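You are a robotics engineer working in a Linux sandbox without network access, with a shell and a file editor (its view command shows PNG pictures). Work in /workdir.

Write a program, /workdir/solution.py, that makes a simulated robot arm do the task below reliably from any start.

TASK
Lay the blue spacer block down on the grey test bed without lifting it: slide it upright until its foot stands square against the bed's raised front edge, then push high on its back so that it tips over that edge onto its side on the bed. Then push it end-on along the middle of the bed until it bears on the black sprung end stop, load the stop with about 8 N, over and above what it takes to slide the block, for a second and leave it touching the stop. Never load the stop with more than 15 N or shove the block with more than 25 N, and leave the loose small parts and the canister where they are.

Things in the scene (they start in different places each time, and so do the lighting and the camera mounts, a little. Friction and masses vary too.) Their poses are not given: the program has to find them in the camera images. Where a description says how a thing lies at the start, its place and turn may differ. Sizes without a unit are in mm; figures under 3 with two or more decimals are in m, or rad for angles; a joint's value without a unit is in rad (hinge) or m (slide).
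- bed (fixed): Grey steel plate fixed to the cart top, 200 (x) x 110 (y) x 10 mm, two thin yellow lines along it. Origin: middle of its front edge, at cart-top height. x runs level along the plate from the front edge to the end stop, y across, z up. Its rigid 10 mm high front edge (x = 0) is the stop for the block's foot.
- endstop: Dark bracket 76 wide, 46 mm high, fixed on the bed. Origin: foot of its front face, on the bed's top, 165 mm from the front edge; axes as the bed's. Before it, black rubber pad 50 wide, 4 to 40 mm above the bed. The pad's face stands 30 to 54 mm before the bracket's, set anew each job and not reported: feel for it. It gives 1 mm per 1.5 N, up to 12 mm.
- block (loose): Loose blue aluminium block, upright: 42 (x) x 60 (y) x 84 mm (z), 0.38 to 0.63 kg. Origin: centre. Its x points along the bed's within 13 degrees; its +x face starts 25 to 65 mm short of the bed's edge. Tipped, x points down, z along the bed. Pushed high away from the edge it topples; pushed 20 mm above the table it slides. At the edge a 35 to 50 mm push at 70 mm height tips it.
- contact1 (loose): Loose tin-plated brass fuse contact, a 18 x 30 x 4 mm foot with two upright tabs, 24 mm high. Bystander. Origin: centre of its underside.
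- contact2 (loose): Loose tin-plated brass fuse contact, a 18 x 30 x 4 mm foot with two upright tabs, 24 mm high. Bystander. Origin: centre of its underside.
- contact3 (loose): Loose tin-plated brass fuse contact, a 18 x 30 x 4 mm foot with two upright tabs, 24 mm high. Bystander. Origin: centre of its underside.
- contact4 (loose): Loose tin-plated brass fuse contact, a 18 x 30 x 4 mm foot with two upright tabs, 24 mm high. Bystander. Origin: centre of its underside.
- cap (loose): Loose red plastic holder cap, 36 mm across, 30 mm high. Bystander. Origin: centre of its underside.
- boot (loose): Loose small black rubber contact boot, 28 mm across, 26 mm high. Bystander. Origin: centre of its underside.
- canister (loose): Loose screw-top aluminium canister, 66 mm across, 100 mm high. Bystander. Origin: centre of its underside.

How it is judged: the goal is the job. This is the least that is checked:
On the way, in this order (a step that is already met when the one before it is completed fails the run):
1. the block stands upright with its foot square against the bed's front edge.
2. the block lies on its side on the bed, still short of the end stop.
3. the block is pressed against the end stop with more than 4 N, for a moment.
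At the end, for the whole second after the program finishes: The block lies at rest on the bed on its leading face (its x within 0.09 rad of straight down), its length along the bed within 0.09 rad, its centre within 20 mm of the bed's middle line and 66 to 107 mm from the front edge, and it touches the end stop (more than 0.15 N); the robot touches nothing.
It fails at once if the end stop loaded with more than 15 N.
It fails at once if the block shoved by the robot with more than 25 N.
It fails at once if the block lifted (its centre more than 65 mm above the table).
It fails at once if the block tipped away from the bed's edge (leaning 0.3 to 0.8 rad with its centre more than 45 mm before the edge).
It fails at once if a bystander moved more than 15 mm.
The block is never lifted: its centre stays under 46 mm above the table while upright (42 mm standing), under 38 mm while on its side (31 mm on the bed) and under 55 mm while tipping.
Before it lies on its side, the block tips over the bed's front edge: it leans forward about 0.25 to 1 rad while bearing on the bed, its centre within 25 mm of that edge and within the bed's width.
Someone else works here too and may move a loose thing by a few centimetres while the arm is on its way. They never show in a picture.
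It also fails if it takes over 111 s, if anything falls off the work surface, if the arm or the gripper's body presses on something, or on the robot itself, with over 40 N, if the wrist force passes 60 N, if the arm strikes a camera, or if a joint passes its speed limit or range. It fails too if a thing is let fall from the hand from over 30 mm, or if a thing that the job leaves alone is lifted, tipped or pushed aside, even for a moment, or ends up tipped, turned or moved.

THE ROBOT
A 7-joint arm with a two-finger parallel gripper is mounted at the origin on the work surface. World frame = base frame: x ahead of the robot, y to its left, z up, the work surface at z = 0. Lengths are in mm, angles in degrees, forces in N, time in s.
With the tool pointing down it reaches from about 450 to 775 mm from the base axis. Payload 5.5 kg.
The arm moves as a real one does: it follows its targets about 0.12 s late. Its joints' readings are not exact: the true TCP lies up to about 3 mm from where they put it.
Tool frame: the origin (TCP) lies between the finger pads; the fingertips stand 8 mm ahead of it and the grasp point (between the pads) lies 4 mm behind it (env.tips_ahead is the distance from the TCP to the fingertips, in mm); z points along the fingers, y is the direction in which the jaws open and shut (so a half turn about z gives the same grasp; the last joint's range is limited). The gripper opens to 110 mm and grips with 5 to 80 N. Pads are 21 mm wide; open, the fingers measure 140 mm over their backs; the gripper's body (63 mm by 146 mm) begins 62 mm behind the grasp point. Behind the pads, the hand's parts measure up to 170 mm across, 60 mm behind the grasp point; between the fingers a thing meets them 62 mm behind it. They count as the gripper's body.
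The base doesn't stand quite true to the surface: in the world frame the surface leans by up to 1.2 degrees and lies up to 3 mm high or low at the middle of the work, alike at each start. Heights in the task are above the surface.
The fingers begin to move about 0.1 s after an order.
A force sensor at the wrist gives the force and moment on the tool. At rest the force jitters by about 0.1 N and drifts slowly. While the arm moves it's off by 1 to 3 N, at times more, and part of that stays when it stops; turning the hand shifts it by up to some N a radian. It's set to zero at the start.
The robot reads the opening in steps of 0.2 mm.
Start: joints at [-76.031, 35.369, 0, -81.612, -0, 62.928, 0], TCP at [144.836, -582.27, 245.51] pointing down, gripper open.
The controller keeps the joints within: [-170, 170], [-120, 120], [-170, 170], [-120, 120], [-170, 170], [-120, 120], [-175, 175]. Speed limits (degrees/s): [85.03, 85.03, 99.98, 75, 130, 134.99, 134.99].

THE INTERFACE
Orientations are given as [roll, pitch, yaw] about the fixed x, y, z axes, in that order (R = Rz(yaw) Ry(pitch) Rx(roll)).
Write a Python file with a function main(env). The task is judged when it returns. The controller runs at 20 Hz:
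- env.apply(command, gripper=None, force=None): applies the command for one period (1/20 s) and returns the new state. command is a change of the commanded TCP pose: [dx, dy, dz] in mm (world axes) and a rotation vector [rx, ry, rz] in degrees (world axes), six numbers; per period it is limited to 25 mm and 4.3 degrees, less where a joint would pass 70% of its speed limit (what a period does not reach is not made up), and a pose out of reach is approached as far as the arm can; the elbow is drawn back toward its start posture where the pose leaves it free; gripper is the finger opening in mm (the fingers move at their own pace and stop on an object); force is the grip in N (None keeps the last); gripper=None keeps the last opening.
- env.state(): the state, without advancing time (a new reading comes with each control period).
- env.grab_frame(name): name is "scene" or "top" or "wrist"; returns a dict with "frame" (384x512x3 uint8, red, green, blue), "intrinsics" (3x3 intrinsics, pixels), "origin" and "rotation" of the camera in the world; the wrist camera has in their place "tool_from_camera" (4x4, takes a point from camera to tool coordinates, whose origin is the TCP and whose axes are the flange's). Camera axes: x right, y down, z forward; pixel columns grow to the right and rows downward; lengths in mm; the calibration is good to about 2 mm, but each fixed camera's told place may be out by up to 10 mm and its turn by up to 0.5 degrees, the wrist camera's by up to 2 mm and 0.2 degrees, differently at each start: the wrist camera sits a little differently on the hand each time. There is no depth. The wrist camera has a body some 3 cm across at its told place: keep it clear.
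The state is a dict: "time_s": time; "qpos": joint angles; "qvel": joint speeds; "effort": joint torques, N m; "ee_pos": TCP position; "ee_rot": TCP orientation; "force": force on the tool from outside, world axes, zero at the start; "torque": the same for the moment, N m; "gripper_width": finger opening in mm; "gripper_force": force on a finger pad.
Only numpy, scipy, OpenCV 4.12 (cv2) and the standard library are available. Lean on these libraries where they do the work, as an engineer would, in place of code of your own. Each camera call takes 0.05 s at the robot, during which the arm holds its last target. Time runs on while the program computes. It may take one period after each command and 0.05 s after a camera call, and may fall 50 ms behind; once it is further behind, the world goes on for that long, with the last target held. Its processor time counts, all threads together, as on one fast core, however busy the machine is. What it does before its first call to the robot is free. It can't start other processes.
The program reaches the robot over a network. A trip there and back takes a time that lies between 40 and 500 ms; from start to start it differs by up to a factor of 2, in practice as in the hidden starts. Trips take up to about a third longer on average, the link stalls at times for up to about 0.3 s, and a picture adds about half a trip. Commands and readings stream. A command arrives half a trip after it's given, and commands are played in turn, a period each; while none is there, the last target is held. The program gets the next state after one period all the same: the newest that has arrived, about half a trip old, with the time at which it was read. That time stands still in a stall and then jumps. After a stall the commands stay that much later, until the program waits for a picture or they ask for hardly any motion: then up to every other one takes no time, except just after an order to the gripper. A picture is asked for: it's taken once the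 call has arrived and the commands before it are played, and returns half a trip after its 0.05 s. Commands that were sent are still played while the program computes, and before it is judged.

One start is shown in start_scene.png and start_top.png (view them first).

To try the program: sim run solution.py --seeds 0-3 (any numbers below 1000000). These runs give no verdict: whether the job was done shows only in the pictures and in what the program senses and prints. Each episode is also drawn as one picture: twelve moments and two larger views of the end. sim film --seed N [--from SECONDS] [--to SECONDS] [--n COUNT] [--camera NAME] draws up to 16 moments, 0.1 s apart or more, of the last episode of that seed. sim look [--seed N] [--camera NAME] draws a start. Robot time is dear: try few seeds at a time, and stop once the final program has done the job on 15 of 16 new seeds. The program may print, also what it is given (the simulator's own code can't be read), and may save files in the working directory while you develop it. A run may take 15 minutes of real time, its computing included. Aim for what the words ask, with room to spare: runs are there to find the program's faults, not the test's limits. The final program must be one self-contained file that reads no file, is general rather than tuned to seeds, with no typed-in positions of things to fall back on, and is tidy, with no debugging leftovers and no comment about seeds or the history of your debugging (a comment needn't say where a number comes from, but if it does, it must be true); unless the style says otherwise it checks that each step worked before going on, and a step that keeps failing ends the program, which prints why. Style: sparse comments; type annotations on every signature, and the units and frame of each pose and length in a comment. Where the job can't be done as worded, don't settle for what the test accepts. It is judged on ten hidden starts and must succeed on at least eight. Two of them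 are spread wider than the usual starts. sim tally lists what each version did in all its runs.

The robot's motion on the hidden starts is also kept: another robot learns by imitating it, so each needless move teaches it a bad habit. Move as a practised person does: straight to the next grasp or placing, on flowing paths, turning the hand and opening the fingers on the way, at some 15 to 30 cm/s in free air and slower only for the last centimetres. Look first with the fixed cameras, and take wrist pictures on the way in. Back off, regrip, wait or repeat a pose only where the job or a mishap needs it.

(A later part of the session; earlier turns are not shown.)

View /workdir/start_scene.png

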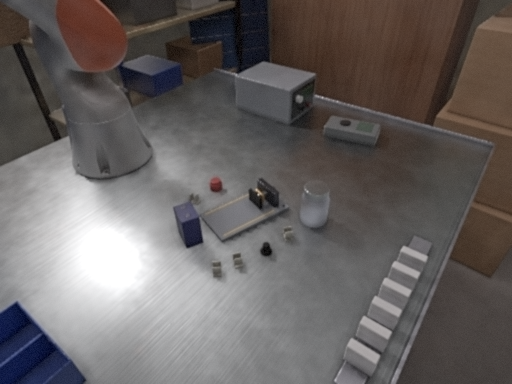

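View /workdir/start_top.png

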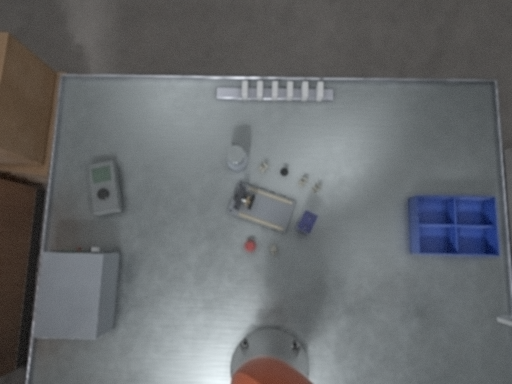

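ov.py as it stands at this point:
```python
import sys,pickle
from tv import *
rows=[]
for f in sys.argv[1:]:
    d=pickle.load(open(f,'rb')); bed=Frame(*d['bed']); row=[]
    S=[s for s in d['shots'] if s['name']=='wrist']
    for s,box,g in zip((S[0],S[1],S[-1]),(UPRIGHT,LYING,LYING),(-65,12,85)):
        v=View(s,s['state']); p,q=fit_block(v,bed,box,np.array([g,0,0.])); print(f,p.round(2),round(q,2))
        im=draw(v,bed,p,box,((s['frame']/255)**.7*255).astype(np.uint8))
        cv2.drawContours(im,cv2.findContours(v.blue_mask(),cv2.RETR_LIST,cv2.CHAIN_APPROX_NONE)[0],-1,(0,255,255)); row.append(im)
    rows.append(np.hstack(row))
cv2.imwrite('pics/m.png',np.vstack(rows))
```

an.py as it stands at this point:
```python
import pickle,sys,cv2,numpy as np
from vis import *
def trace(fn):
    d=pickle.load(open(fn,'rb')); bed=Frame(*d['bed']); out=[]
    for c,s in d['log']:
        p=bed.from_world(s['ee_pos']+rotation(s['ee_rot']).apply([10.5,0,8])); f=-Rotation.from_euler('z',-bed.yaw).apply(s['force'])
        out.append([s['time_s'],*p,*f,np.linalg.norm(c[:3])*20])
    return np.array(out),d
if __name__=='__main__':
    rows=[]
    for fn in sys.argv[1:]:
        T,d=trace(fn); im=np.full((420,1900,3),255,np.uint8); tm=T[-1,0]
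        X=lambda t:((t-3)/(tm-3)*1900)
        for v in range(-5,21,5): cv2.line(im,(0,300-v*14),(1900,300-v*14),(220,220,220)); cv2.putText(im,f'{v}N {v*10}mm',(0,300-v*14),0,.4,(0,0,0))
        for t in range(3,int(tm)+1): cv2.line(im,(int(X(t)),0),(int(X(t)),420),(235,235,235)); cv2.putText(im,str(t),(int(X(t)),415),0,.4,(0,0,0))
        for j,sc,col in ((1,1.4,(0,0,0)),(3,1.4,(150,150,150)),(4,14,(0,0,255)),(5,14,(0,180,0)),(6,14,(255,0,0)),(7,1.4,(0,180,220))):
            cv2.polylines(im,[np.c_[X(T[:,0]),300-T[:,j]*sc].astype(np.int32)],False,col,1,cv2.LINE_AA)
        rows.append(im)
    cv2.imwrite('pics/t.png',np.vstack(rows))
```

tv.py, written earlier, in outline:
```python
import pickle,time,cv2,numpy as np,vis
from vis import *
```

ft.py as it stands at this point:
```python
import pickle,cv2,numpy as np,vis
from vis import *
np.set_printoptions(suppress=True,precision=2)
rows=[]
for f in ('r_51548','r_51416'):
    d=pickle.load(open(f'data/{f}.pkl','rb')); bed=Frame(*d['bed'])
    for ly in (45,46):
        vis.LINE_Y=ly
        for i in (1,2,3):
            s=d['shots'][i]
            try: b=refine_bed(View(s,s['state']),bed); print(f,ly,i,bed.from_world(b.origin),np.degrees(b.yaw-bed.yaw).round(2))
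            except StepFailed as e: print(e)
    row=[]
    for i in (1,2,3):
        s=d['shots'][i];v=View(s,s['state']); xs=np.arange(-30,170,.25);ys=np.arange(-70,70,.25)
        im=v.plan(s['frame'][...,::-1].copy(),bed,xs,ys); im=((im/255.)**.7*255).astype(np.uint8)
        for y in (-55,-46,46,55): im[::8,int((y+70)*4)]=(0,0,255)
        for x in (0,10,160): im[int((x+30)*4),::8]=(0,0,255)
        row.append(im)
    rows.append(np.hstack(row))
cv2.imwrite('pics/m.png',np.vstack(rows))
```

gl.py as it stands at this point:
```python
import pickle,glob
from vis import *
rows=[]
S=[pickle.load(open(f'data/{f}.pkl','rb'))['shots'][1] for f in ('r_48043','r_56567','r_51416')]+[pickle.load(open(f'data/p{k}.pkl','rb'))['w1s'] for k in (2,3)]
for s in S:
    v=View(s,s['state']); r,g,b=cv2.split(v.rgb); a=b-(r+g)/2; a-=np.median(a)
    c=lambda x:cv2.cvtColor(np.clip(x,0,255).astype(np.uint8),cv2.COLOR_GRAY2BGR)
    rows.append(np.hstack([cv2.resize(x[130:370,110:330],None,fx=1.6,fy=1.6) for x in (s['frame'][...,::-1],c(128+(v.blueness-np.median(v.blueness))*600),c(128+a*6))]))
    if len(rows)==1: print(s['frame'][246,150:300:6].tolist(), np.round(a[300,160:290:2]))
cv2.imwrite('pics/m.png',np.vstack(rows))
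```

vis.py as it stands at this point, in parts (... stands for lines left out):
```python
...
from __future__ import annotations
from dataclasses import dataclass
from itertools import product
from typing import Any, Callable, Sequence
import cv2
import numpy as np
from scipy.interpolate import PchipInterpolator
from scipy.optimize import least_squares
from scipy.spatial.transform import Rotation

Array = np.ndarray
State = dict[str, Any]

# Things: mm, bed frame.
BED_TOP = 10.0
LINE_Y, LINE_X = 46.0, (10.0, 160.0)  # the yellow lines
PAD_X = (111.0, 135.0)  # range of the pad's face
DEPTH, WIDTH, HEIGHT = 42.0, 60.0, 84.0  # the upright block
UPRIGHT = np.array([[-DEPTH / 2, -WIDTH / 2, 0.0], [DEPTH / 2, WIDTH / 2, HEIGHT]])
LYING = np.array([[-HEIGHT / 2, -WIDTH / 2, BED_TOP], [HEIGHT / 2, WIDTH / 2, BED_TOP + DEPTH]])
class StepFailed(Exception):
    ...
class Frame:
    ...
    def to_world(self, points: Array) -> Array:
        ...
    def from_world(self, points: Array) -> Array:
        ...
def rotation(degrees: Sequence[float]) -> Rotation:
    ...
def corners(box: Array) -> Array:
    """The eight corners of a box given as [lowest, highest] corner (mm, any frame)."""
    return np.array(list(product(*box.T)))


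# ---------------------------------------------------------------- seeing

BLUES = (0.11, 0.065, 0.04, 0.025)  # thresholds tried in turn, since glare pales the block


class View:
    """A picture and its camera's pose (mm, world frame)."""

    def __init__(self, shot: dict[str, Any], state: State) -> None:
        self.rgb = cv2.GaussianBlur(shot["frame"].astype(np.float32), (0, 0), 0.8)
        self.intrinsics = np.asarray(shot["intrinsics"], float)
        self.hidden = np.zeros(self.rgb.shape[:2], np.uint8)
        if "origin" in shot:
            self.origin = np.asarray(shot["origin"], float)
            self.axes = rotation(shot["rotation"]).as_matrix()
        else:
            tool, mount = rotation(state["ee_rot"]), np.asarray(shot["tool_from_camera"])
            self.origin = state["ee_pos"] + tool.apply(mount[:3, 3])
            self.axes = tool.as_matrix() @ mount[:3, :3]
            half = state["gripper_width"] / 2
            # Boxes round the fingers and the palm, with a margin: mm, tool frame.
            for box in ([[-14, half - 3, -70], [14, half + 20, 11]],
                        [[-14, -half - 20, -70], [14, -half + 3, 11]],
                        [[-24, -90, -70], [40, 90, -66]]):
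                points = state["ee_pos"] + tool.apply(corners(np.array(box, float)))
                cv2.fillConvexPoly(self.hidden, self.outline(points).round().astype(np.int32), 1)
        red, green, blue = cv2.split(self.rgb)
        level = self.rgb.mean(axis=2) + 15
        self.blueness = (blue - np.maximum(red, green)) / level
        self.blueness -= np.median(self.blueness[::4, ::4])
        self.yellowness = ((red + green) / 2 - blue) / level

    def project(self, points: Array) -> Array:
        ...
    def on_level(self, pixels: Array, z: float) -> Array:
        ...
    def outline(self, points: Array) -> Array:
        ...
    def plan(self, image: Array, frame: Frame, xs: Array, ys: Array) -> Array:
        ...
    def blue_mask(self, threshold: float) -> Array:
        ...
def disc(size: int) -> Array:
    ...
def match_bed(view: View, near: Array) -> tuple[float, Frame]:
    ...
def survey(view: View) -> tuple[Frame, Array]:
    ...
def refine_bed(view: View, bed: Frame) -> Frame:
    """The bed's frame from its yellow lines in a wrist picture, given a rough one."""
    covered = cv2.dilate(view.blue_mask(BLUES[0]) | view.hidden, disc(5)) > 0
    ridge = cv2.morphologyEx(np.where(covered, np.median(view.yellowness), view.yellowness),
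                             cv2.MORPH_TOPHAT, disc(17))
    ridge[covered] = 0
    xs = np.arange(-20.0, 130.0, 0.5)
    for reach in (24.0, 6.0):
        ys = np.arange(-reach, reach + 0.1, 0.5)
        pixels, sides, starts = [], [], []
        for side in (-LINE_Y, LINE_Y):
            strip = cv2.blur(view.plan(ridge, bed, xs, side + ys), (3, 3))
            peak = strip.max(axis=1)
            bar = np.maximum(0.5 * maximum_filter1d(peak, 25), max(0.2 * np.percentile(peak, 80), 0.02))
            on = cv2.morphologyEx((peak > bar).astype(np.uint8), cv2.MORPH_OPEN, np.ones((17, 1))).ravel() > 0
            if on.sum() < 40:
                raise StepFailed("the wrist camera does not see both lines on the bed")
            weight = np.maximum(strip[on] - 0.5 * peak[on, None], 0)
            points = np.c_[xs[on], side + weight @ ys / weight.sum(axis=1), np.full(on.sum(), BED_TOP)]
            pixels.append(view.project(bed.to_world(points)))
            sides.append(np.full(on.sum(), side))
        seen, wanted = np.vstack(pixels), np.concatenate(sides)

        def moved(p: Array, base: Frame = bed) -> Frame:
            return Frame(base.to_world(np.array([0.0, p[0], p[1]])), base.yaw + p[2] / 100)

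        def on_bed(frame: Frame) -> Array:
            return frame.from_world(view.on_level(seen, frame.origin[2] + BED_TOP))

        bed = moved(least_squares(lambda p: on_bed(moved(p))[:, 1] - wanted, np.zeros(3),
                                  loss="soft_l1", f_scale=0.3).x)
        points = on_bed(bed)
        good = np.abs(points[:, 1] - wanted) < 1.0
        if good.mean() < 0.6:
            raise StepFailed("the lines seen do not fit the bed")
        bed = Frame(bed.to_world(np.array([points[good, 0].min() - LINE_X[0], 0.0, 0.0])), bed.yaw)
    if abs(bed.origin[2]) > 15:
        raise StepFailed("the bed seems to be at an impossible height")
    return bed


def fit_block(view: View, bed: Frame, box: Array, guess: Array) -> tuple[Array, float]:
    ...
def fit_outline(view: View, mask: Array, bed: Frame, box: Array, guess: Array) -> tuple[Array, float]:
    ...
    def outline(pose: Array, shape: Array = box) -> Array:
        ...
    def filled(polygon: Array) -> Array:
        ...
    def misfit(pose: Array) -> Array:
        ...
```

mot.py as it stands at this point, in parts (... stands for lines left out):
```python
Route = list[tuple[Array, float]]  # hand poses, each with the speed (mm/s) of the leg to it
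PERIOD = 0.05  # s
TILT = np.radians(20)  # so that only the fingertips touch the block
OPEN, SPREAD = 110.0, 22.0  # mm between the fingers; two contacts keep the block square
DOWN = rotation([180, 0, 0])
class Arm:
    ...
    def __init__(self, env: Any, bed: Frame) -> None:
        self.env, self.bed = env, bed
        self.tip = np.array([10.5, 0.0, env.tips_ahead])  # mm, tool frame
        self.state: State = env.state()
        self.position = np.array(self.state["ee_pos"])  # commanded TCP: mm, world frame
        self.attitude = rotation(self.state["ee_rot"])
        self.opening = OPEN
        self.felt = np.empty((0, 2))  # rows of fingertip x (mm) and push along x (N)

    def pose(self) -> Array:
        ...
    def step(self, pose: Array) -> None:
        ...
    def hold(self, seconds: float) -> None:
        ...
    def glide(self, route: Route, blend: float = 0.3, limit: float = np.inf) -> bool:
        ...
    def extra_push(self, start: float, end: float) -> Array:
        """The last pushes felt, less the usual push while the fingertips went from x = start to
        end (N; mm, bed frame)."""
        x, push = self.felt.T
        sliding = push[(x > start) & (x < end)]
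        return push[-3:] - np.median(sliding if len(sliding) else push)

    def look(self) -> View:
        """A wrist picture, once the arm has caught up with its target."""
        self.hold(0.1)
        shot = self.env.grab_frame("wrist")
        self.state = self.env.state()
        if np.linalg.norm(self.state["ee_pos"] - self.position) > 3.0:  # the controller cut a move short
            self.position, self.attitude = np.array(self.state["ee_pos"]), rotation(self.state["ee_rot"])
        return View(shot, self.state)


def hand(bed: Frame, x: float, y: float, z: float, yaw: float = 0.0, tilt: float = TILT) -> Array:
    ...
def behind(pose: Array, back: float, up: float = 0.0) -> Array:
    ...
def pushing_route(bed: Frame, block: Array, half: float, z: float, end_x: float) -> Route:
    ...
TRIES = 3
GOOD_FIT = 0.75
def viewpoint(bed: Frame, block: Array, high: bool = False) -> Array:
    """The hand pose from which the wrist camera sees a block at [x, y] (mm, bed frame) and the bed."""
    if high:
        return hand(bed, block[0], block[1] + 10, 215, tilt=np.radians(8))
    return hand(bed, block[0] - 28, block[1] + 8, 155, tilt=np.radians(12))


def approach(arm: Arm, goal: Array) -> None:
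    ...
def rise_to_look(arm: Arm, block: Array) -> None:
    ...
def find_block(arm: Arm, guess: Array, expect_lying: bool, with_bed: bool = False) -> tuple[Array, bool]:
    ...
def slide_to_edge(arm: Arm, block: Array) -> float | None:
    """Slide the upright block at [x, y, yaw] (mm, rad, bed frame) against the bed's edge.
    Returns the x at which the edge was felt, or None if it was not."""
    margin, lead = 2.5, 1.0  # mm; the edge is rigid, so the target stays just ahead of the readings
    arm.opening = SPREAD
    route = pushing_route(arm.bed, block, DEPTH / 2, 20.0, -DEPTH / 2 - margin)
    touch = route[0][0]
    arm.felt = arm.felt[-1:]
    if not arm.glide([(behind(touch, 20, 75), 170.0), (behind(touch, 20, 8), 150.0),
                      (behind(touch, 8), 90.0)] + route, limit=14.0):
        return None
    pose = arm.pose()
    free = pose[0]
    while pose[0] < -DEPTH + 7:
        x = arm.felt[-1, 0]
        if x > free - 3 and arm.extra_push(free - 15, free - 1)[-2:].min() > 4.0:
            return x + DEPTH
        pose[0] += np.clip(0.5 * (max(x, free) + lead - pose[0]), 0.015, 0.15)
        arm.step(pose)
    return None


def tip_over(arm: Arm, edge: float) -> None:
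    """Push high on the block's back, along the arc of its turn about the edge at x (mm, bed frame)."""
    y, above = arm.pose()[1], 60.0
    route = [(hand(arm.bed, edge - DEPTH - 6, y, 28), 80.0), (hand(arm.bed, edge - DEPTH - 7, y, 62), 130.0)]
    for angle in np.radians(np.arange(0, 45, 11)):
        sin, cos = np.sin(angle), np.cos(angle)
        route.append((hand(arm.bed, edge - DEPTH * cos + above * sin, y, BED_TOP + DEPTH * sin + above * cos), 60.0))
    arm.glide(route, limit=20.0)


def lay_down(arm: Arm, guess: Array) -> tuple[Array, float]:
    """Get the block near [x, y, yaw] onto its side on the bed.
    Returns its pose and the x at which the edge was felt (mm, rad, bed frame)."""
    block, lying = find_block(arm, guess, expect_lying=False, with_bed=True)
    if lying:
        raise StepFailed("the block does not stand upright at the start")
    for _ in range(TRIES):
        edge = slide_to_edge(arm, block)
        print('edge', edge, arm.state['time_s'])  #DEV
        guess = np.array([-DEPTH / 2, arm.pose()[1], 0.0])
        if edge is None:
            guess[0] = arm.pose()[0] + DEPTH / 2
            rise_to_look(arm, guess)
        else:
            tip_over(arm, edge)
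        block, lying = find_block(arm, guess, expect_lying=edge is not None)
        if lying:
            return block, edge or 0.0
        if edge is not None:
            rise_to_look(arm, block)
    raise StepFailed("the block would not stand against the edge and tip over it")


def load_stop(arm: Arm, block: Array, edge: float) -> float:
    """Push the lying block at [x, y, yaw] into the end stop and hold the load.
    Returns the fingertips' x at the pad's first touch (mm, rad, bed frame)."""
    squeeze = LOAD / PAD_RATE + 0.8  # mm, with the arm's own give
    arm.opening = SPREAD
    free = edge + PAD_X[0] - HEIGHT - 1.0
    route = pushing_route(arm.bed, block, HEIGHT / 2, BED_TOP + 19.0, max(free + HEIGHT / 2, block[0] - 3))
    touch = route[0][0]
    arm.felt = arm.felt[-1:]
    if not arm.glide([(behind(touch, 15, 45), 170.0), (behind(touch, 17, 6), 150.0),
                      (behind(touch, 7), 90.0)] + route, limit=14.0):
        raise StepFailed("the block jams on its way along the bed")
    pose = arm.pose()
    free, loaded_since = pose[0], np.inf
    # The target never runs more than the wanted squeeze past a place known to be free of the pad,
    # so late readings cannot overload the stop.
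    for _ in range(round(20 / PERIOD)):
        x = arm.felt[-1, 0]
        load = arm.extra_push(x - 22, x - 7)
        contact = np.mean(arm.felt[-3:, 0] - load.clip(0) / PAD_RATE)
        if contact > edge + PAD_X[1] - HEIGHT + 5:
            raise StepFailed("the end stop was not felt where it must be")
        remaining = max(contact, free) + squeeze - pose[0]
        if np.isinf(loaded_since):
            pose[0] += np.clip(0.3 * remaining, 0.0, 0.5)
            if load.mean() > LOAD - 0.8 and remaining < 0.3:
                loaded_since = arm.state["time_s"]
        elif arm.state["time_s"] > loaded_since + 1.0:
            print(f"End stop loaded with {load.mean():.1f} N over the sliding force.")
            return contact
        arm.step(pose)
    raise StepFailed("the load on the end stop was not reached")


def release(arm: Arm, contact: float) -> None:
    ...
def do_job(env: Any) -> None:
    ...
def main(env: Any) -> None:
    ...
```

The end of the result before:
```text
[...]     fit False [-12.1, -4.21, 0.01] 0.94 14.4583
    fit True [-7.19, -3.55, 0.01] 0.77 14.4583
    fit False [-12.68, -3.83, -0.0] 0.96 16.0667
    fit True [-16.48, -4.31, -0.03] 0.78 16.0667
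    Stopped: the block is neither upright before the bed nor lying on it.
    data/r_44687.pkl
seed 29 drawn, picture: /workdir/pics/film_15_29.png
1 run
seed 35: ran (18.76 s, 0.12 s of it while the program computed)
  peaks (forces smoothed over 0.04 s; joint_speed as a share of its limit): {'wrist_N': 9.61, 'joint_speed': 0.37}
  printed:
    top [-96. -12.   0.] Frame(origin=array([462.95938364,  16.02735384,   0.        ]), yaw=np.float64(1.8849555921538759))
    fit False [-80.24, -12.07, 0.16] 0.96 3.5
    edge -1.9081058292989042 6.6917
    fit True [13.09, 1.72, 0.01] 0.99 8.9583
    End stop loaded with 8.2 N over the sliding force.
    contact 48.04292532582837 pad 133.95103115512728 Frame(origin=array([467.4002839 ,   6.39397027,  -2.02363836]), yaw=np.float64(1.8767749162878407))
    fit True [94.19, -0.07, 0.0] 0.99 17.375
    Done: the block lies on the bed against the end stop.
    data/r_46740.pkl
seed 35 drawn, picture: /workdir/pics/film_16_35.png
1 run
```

```bash
cd /workdir; python3 ov.py data/r_44687.pkl data/r_46740.pkl data/r_58616.pkl; python3 an.py data/r_46740.pkl data/r_58616.pkl
```

View /workdir/pics/m.png

View /workdir/pics/t.png

```text
data/r_44687.pkl [-4.334e+01 -1.014e+01 -2.000e-02] 0.93
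Traceback (most recent call last):
  File "/workdir/ov.py", line 10, in <module>
    cv2.drawContours(im,cv2.findContours(v.blue_mask(),cv2.RETR_LIST,cv2.CHAIN_APPROX_NONE)[0],-1,(0,255,255)); row.append(im)
                                         ~~~~~~~~~~~^^
TypeError: View.blue_mask() missing 1 required positional argument: 'threshold'
```

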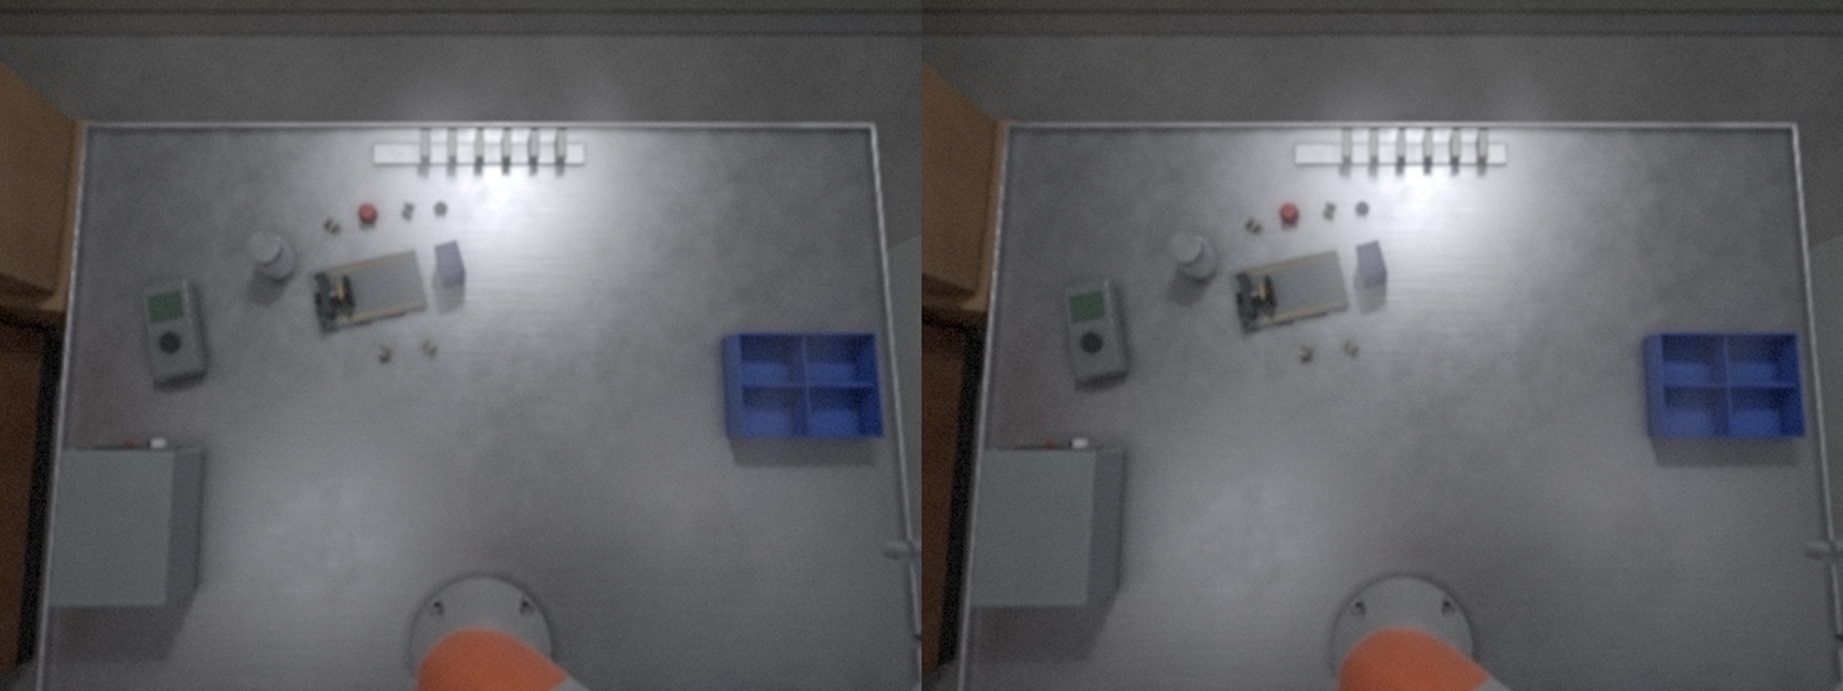

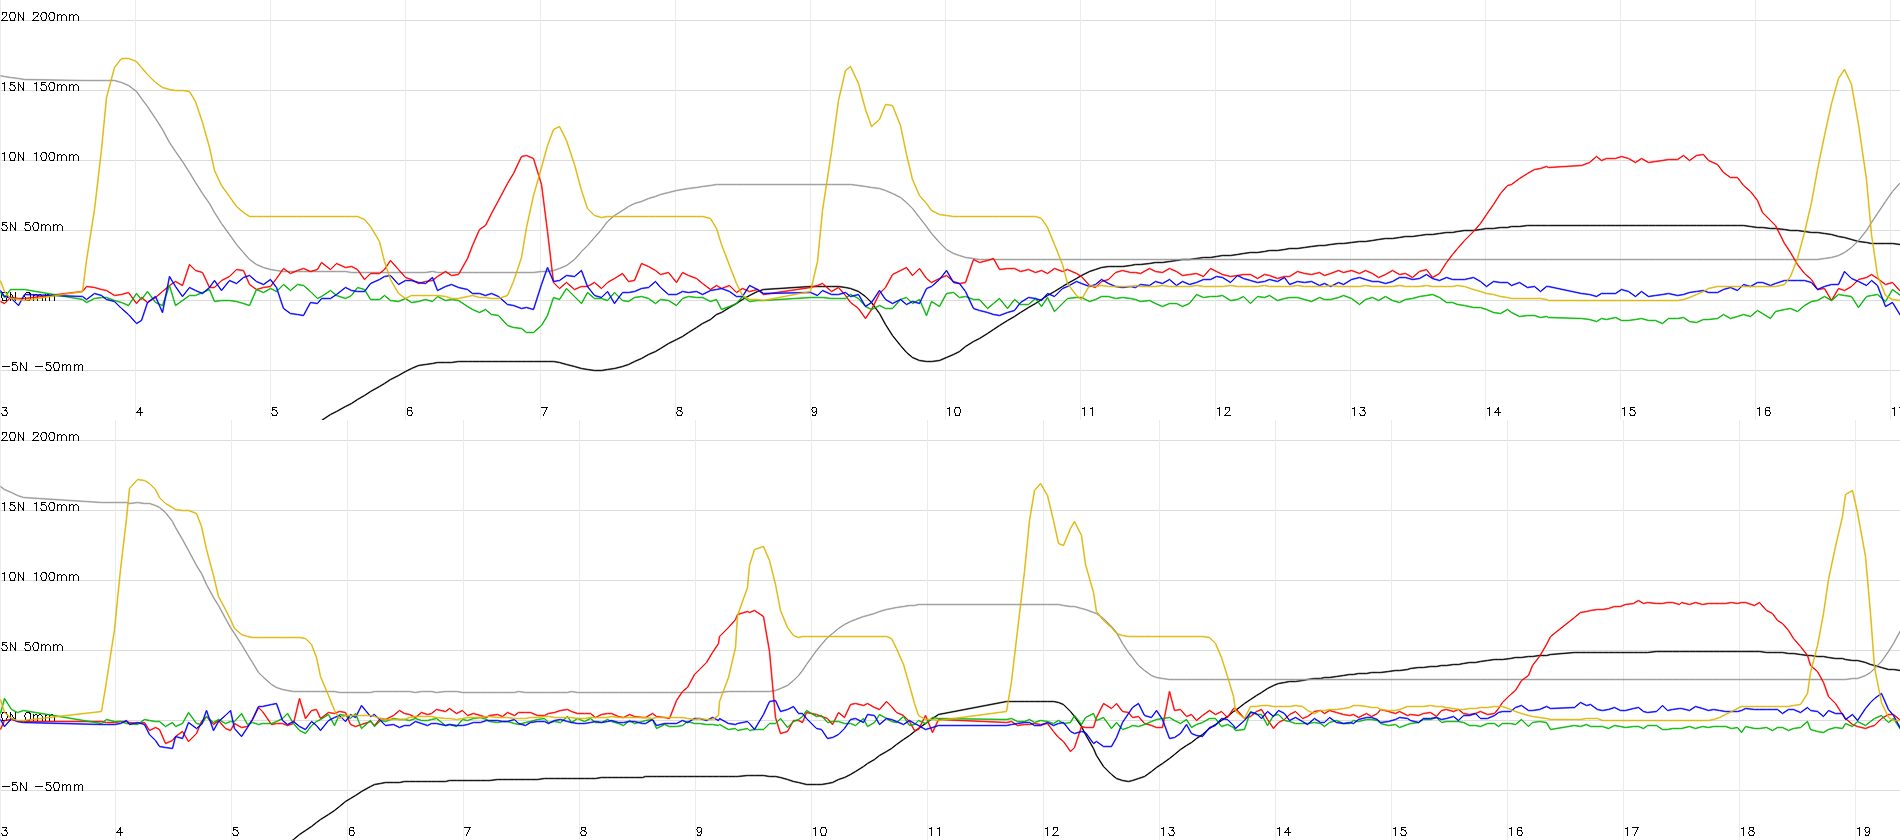

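```bash
cd /workdir; sed -i 's/blue_mask()/blue_mask(.11)/' ov.py; cat > gl.py <<'E'
import pickle,glob
from tv import *
rows=[]
for f in ('r_44687','r_46740','r_58616'):
    d=pickle.load(open(f'data/{f}.pkl','rb')); s=d['shots'][1]; bed=Frame(*d['bed'])
    v=View(s,s['state']); p,q=fit_block(v,bed,UPRIGHT,np.array([-60,0,0.]))
    c=lambda x:cv2.cvtColor(np.clip(x,0,255).astype(np.uint8),cv2.COLOR_GRAY2BGR)
    covered = cv2.dilate(v.blue_mask(BLUES[0]) | v.hidden, disc(5)) > 0
    ridge = cv2.morphologyEx(np.where(covered, np.median(v.yellowness), v.yellowness), cv2.MORPH_TOPHAT, disc(17))
    rows.append(np.hstack([cv2.resize(x[130:370,110:330],None,fx=2,fy=2) for x in (draw(v,bed,p,UPRIGHT,s['frame']),c(128+(v.yellowness-np.median(v.yellowness))*600),c(ridge*1500))]))
cv2.imwrite('pics/m.png',np.vstack(rows))
E
python3 gl.py
```

View /workdir/pics/m.png

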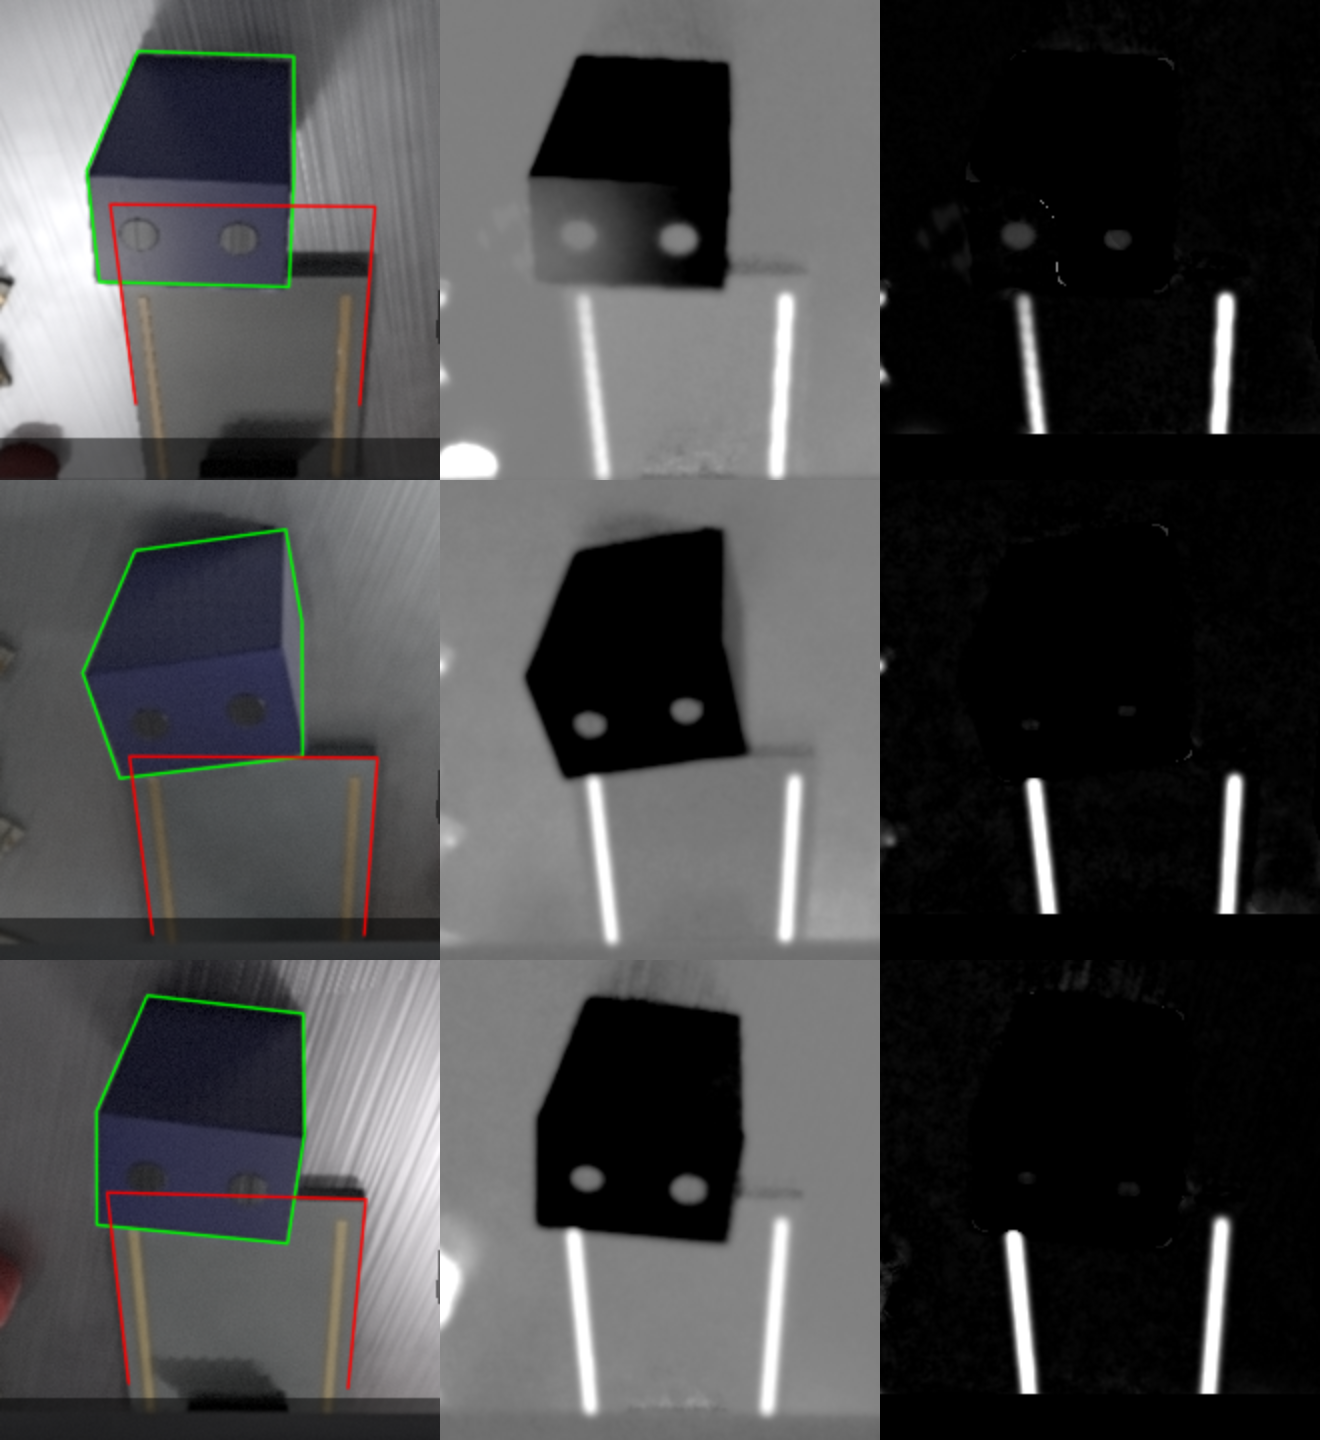

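```bash
cd /workdir; python3 - <<'E'
s=open('vis.py').read()
s=s.replace('''    ridge = cv2.morphologyEx(np.where(covered, np.median(view.yellowness), view.yellowness),
                             cv2.MORPH_TOPHAT, disc(17))
    ridge[covered] = 0
    xs = np.arange(-20.0, 130.0, 0.5)
''','''    yellow = np.maximum(view.yellowness - np.median(view.yellowness) + 0.03, 0)
    ridge = cv2.morphologyEx(yellow, cv2.MORPH_TOPHAT, disc(17)) * ~covered
    xs = np.arange(-20.0, 130.0, 0.5)
''')
s=s.replace('''            on = cv2.morphologyEx((peak > bar).astype(np.uint8), cv2.MORPH_OPEN, np.ones((17, 1))).ravel() > 0
            if on.sum() < 40:
''','''            runs, _ = label(peak > bar)
            on = runs == 1 + np.bincount(runs, minlength=2)[1:].argmax()
            if on.sum() < 60:
''').replace("convolve1d, maximum","convolve1d, label, maximum")
open('vis.py','w').write(s)
E
cat > ft.py <<'E'
import pickle,cv2,time,numpy as np,vis
from vis import *
from scipy.ndimage import map_coordinates
np.set_printoptions(suppress=True,precision=2)
E={'64347':.455,'56567':.04,'65652':-.32,'48043':-.3,'65271':1.19,'62359':.23,'58616':1.88,'62076':-.04,'46740':-1.91,'51548':-4.1,'51416':-2.85,'44687':np.nan}
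def mount(s):
    K=np.array(s['intrinsics']);M=np.array(s['tool_from_camera']);h=s['state']['gripper_width']/2
    g=np.log(cv2.GaussianBlur(s['frame'].astype(np.float32).mean(2),(0,0),1.0)+10)
    t=np.linspace(.1,.9,9)[:,None]; A=[];B=[]
    for sg in (-1,1):
        for a,b,n in (([-10.5,h,8],[10.5,h,8],[0,0,1.]),([10.5,h,8],[10.5,h,-16],[.5,0,0]),([-10.5,h+.5,8],[-10.5,h+3,8],[-.5,0,0]),([10.5,h+.5,-16],[10.5,h+3,-16],[.5,0,0])):
            p=np.array(a)*(1-t)+np.array(b)*t
            A.append((p-n)*[1,sg,1]);B.append((p+n)*[1,sg,1])
    A=np.vstack(A);B=np.vstack(B)
    G=np.array(list(product(*[np.arange(-2.5,2.6,.25)]*3)))
    def samp(P):
        q=(P[None]-M[:3,3]-G[:,None])@M[:3,:3]@K.T
        return cv2.remap(g,(q[...,:2]/q[...,2:]).astype(np.float32),None,cv2.INTER_LINEAR)
    sc=np.clip(samp(B)-samp(A),-.3,.3).mean(1)
    return G[sc.argmax()],sc.max()
for f,e in E.items():
    d=pickle.load(open(f'data/r_{f}.pkl','rb')); bed=Frame(*d['bed']); s=d['shots'][1]
    b=refine_bed(View(s,s['state']),survey(View(d['shots'][0],None))[0]); err=e-bed.from_world(b.origin)[0]
    t=time.process_time();m,sc=mount(s);t=time.process_time()-t
    w=Rotation.from_euler('z',-bed.yaw).apply(rotation(s['state']['ee_rot']).apply(m))
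    print(f,bed.from_world(b.origin),'z',b.origin.round(1),'err %.2f'%err,m,round(sc,2),w,'resid %.2f'%(err-w[0]),round(t,3))
E
python3 ft.py
```

```text
64347 [-0.11 -0.   -0.  ] z [643.5  42.3   2.8] err 0.56 [-0.25  0.75  2.5 ] 0.24 [ 0.27 -0.75 -2.5 ] resid 0.29 0.093
56567 [ 0.18  0.   -0.01] z [565.7 119.5   1.4] err -0.14 [0.  0.  2.5] 0.21 [ 0.52 -0.01 -2.45] resid -0.66 0.071
65652 [-0.03  0.   -0.01] z [656.5 -43.2   1.4] err -0.29 [-0.5  -0.25  1.75] 0.21 [-0.13  0.25 -1.82] resid -0.16 0.101
48043 [-0.05  0.05  0.07] z [480.4  60.8  -0.7] err -0.25 [0.   1.25 1.75] 0.28 [ 0.39 -1.24 -1.71] resid -0.65 0.076
65271 [ 0.  0. -0.] z [652.7 105.4   2.4] err 1.19 [1.   0.25 2.5 ] 0.26 [ 1.5  -0.27 -2.24] resid -0.31 0.076
62359 [ 0. -0. -0.] z [623.6 -68.6   0.7] err 0.23 [-0.5 -0.5  1.5] 0.2 [-0.19  0.5  -1.57] resid 0.42 0.078
58616 [ 0. -0.  0.] z [ 586.2 -179.1   -0. ] err 1.88 [2.   0.75 2.25] 0.22 [ 2.45 -0.67 -1.78] resid -0.57 0.1
62076 [-0.  0.  0.] z [ 620.8 -117.     2.5] err -0.04 [-0.5 -1.   2.5] 0.26 [ 0.04  1.   -2.55] resid -0.07 0.088
46740 [-0. -0.  0.] z [467.4   6.4  -2. ] err -1.91 [-1.25  0.75  0.25] 0.24 [-1.16 -0.76 -0.5 ] resid -0.74 0.089
51548 [-3.83  0.44  3.61] z [513.9 -23.9  -1.4] err -0.27 [ 0.    0.25 -0.75] 0.21 [-0.16 -0.25  0.73] resid -0.11 0.074
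51416 [-4.1   0.3   3.61] z [513.2 -20.2  -1.6] err 1.25 [1.75 1.   0.75] 0.27 [ 1.87 -1.   -0.37] resid -0.62 0.127
44687 [37.62 -0.14  0.04] z [453.5  93.4   0.1] err nan [-1.    0.25  2.5 ] 0.25 [-0.45 -0.24 -2.65] resid nan 0.093
```

```bash
cd /workdir; python3 - <<'E'
import cv2,pickle,numpy as np
M={'6_4':'51548','6_5':'51416','10_6':'64347','10_7':'56567','10_8':'65652','10_9':'48043','14_41':'65271','14_42':'62359','14_43':'58616','14_44':'62076','15_29':'44687','16_35':'46740'}
o=[]
for k,f in M.items():
    e=cv2.resize(cv2.imread(f'pics/film_{k}.png')[675:,600:],(512,384),interpolation=cv2.INTER_AREA)
    s=pickle.load(open(f'data/r_{f}.pkl','rb'))['shots'][0]['frame'][...,::-1]
    o.append(cv2.resize(np.hstack([s[90:280,160:370],e[90:280,160:370]]),None,fx=1.55,fy=1.55,interpolation=cv2.INTER_CUBIC))
cv2.imwrite('pics/m.png',np.vstack([np.hstack(o[i:i+3]) for i in range(0,12,3)]))
E
```

View /workdir/pics/m.png

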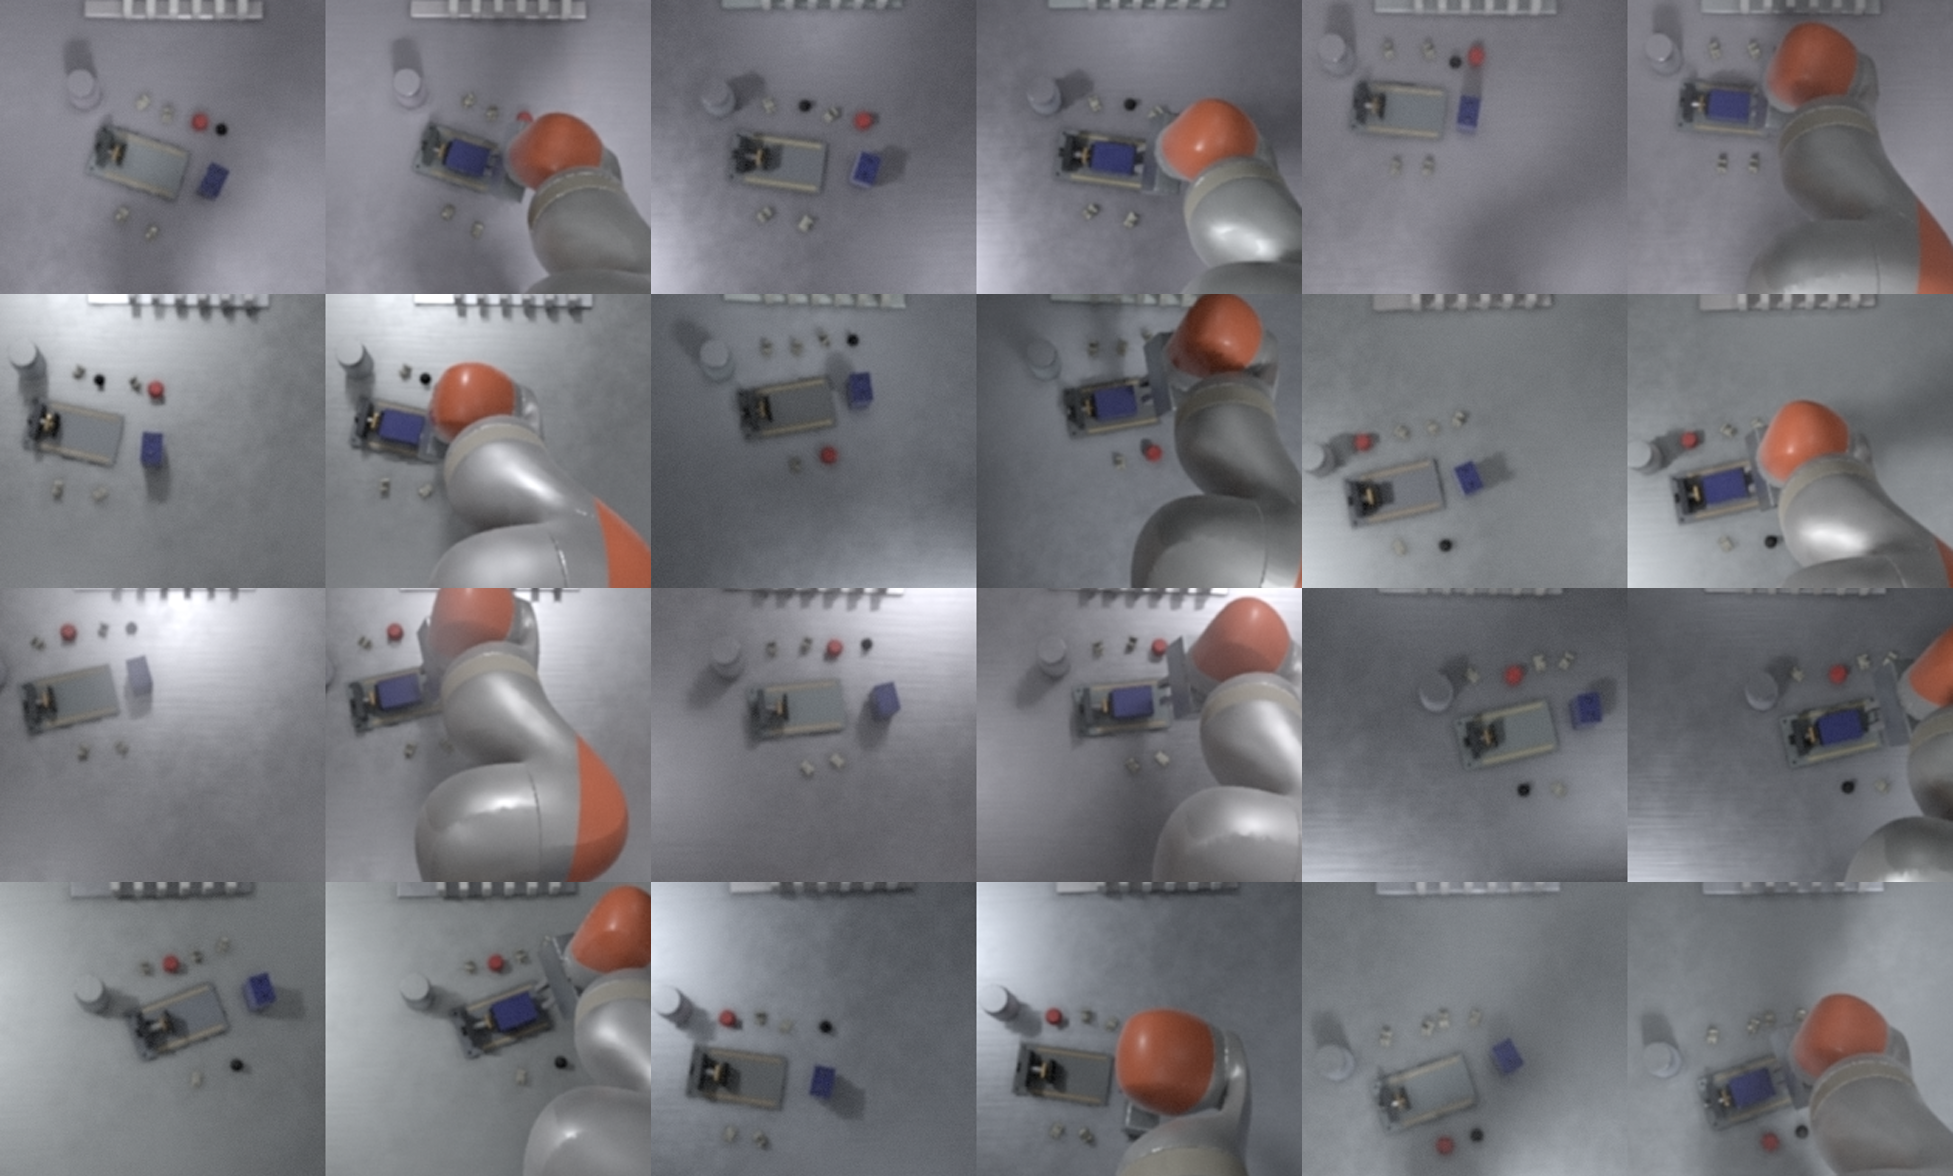

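```bash
cd /workdir; python3 - <<'E'
s=open('vis.py').read()
s=s.replace("(11.0, 165.0)  # the yellow lines","(11.3, 165.0)  # the yellow lines: distance from the middle, and ends")
s=s.replace('''    """A picture and its camera's pose (mm, world frame)."""

    def __init__(self, shot: dict[str, Any], state: State) -> None:''','''    """A picture and its camera's pose (mm, world frame).
    `shift` corrects the wrist camera's told place (mm, tool frame)."""

    def __init__(self, shot: Shot, state: State, shift: Array | float = 0.0) -> None:''')
s=s.replace("tool.apply(mount[:3, 3])","tool.apply(mount[:3, 3] + shift)")
s=s.replace("State = dict[str, Any]\n","State = dict[str, Any]\nShot = dict[str, Any]\n")
s=s.replace('''def disc(''','''def camera_shift(shot: Shot, opening: float) -> Array:
    """The wrist camera's true place less its told one (mm, tool frame), from where it sees the
    edges of the dark finger pads, which stand `opening` mm apart."""
    # Ends of each edge and a step out of the pad: mm, tool frame, y from the pad's face.
    edges = np.array([[[-10.5, 0, 8], [10.5, 0, 8], [0, 0, 1]],
                      [[10.5, 0, 8], [10.5, 0, -16], [0.5, 0, 0]],
                      [[-10.5, 0.5, 8], [-10.5, 3, 8], [-0.5, 0, 0]],
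                      [[10.5, 0.5, -16], [10.5, 3, -16], [0.5, 0, 0]]])
    along = np.linspace(edges[:, 0], edges[:, 1], 11)[1:-1] + [0, opening / 2, 0]
    shifts = np.array(list(product(np.arange(-2.5, 2.6, 0.5), repeat=3)))
    mount = np.asarray(shot["tool_from_camera"])
    grey = np.log(cv2.GaussianBlur(shot["frame"].mean(axis=2, dtype=np.float32), (0, 0), 1.0) + 10)

    def brightness(points: Array) -> Array:
        both = np.concatenate([points, points * [1, -1, 1]]).reshape(1, -1, 3)
        p = (both - mount[:3, 3] - shifts[:, None]) @ mount[:3, :3] @ np.transpose(shot["intrinsics"])
        return cv2.remap(grey, (p[..., :2] / p[..., 2:]).astype(np.float32), None, cv2.INTER_LINEAR)

    contrast = (brightness(along + edges[:, 2]) - brightness(along - edges[:, 2])).clip(-0.3, 0.3).mean(axis=1)
    if contrast.max() < 0.1:
        return np.zeros(3)
    return np.average(shifts, axis=0, weights=(contrast - 0.95 * contrast.max()).clip(0))


def disc(''')
open('vis.py','w').write(s)
s=open('mot.py').read()
s=s.replace('''        self.opening = OPEN
        self.felt''','''        self.opening = OPEN
        self.shift: Array | None = None  # of the wrist camera: mm, tool frame
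        self.felt''')
s=s.replace('''        return View(shot, self.state)''','''        if self.shift is None:
            self.shift = camera_shift(shot, self.state["gripper_width"])
        return View(shot, self.state, self.shift)''')
s=s.replace("x, push = self.felt.T\n","x, push = self.felt[self.felt[:, 0].argmin():].T\n")
s=s.replace("went from x = start to\n        end","advanced from x = start\n        to end")
s=s.replace("margin, lead = 2.5, 1.0","margin, lead = 2.0, 1.0")
s=s.replace("(behind(touch, 20, 75), 170.0), (behind(touch, 20, 8), 150.0)","(behind(touch, 23, 75), 170.0), (behind(touch, 26, 8), 150.0)")
s=s.replace("arm.glide(route, limit=20.0)","arm.glide(route)")
s=s.replace("load.mean() > LOAD - 0.8 and","load.mean() > LOAD - 1.5 and").replace("loaded_since + 1.0:","loaded_since + 1.1:")
s=s.replace("expect_lying=edge is not None)","expect_lying=edge is not None, with_bed=edge is None)")
s=s.replace("block[0] - 28, block[1] + 8","block[0] - 31, block[1] + 8")
open('mot.py','w').write(s)
E
cat > ft.py <<'E'
import pickle,time
from vis import *
np.set_printoptions(suppress=True,precision=2)
E={'64347':.455,'56567':.04,'65652':-.32,'48043':-.3,'65271':1.19,'62359':.23,'58616':1.88,'62076':-.04,'46740':-1.91,'51548':-4.1,'51416':-2.85,'44687':np.nan}
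for f,e in E.items():
    d=pickle.load(open(f'data/r_{f}.pkl','rb')); bed=Frame(*d['bed']); s=d['shots'][1]
    m=camera_shift(s,s['state']['gripper_width']); v=View(s,s['state'],m); b0=survey(View(d['shots'][0],None))[0]
    b=refine_bed(v,b0); p,q=fit_block(v,b,UPRIGHT,np.array([-65,0,0.]))
    w=0;wq=1
    for a in np.arange(0,6.2,.785):
        p2,q2=fit_block(v,b,UPRIGHT,np.r_[p[0]+40*np.cos(a),p[1]+40*np.sin(a),0]); w=max(w,np.abs((p2-p)*[1,1,30]).max()); wq=min(wq,q2)
    wb=0
    for dx,dy,da in product((-20,20),(-14,14),(-.05,.05)):
        try: wb=max(wb,np.abs(b.from_world(refine_bed(v,Frame(b.to_world(np.array([dx,dy,-b.origin[2]])),b.yaw+da)).origin)).max())
        except StepFailed as x: print(x,dx,dy,da)
    print(f,m,'z %.1f err %.2f'%(b.origin[2],e-bed.from_world(b.origin)[0]),p,round(q,2),'worst block',round(w,1),round(wq,2),'bed',round(wb,2))
E
python3 ft.py
```

```text
64347 [-0.31  0.71  2.27] z 0.5 err 0.36 [-48.78   3.99  -0.07] 0.98 worst block 0.5 0.97 bed 0.37
56567 [-0.18  0.    2.11] z -0.6 err 0.12 [-72.59   9.6    0.14] 0.95 worst block 94.2 0.82 bed 0.11
65652 [-0.75 -0.31  1.28] z -0.0 err 0.64 [-52.79  -2.16  -0.05] 0.99 worst block 0.0 0.99 bed 0.15
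48043 [-0.11  1.    1.61] z -2.3 err 0.03 [-58.48   9.4    0.18] 0.95 worst block 94.2 0.95 bed 0.34
65271 [0.91 0.25 2.41] z 0.2 err 0.13 [-53.74  -3.25   0.05] 0.95 worst block 94.2 0.95 bed 0.33
62359 [-0.5  -0.5   1.38] z -0.8 err 0.95 [-79.55  11.89   0.12] 0.97 worst block 94.2 0.97 bed 0.29
58616 [1.88 0.5  1.84] z -1.4 err -0.20 [-62.91  -6.27  -0.09] 0.97 worst block 94.2 0.97 bed 0.16
62076 [-0.5 -1.   2.5] z -0.0 err 0.28 [-78.01   9.55  -0.05] 0.96 worst block 94.2 0.96 bed 0.14
46740 [-1.44  0.72  0.06] z -2.4 err -0.17 [-79.86 -12.07   0.16] 0.96 worst block 94.7 0.93 bed 0.19
51548 [ 0.22  0.4  -0.31] z -1.0 err 0.10 [-62.4   -2.13  -0.13] 0.98 worst block 94.2 0.98 bed 0.32
51416 [1.71 1.   0.75] z -2.0 err 0.02 [-80.87  -2.49  -0.18] 0.97 worst block 94.2 0.97 bed 0.21
44687 [-1.1  0.5  2.4] z -2.5 err nan [-80.81  -9.82  -0.03] 0.93 worst block 0.3 0.93 bed 0.23
```

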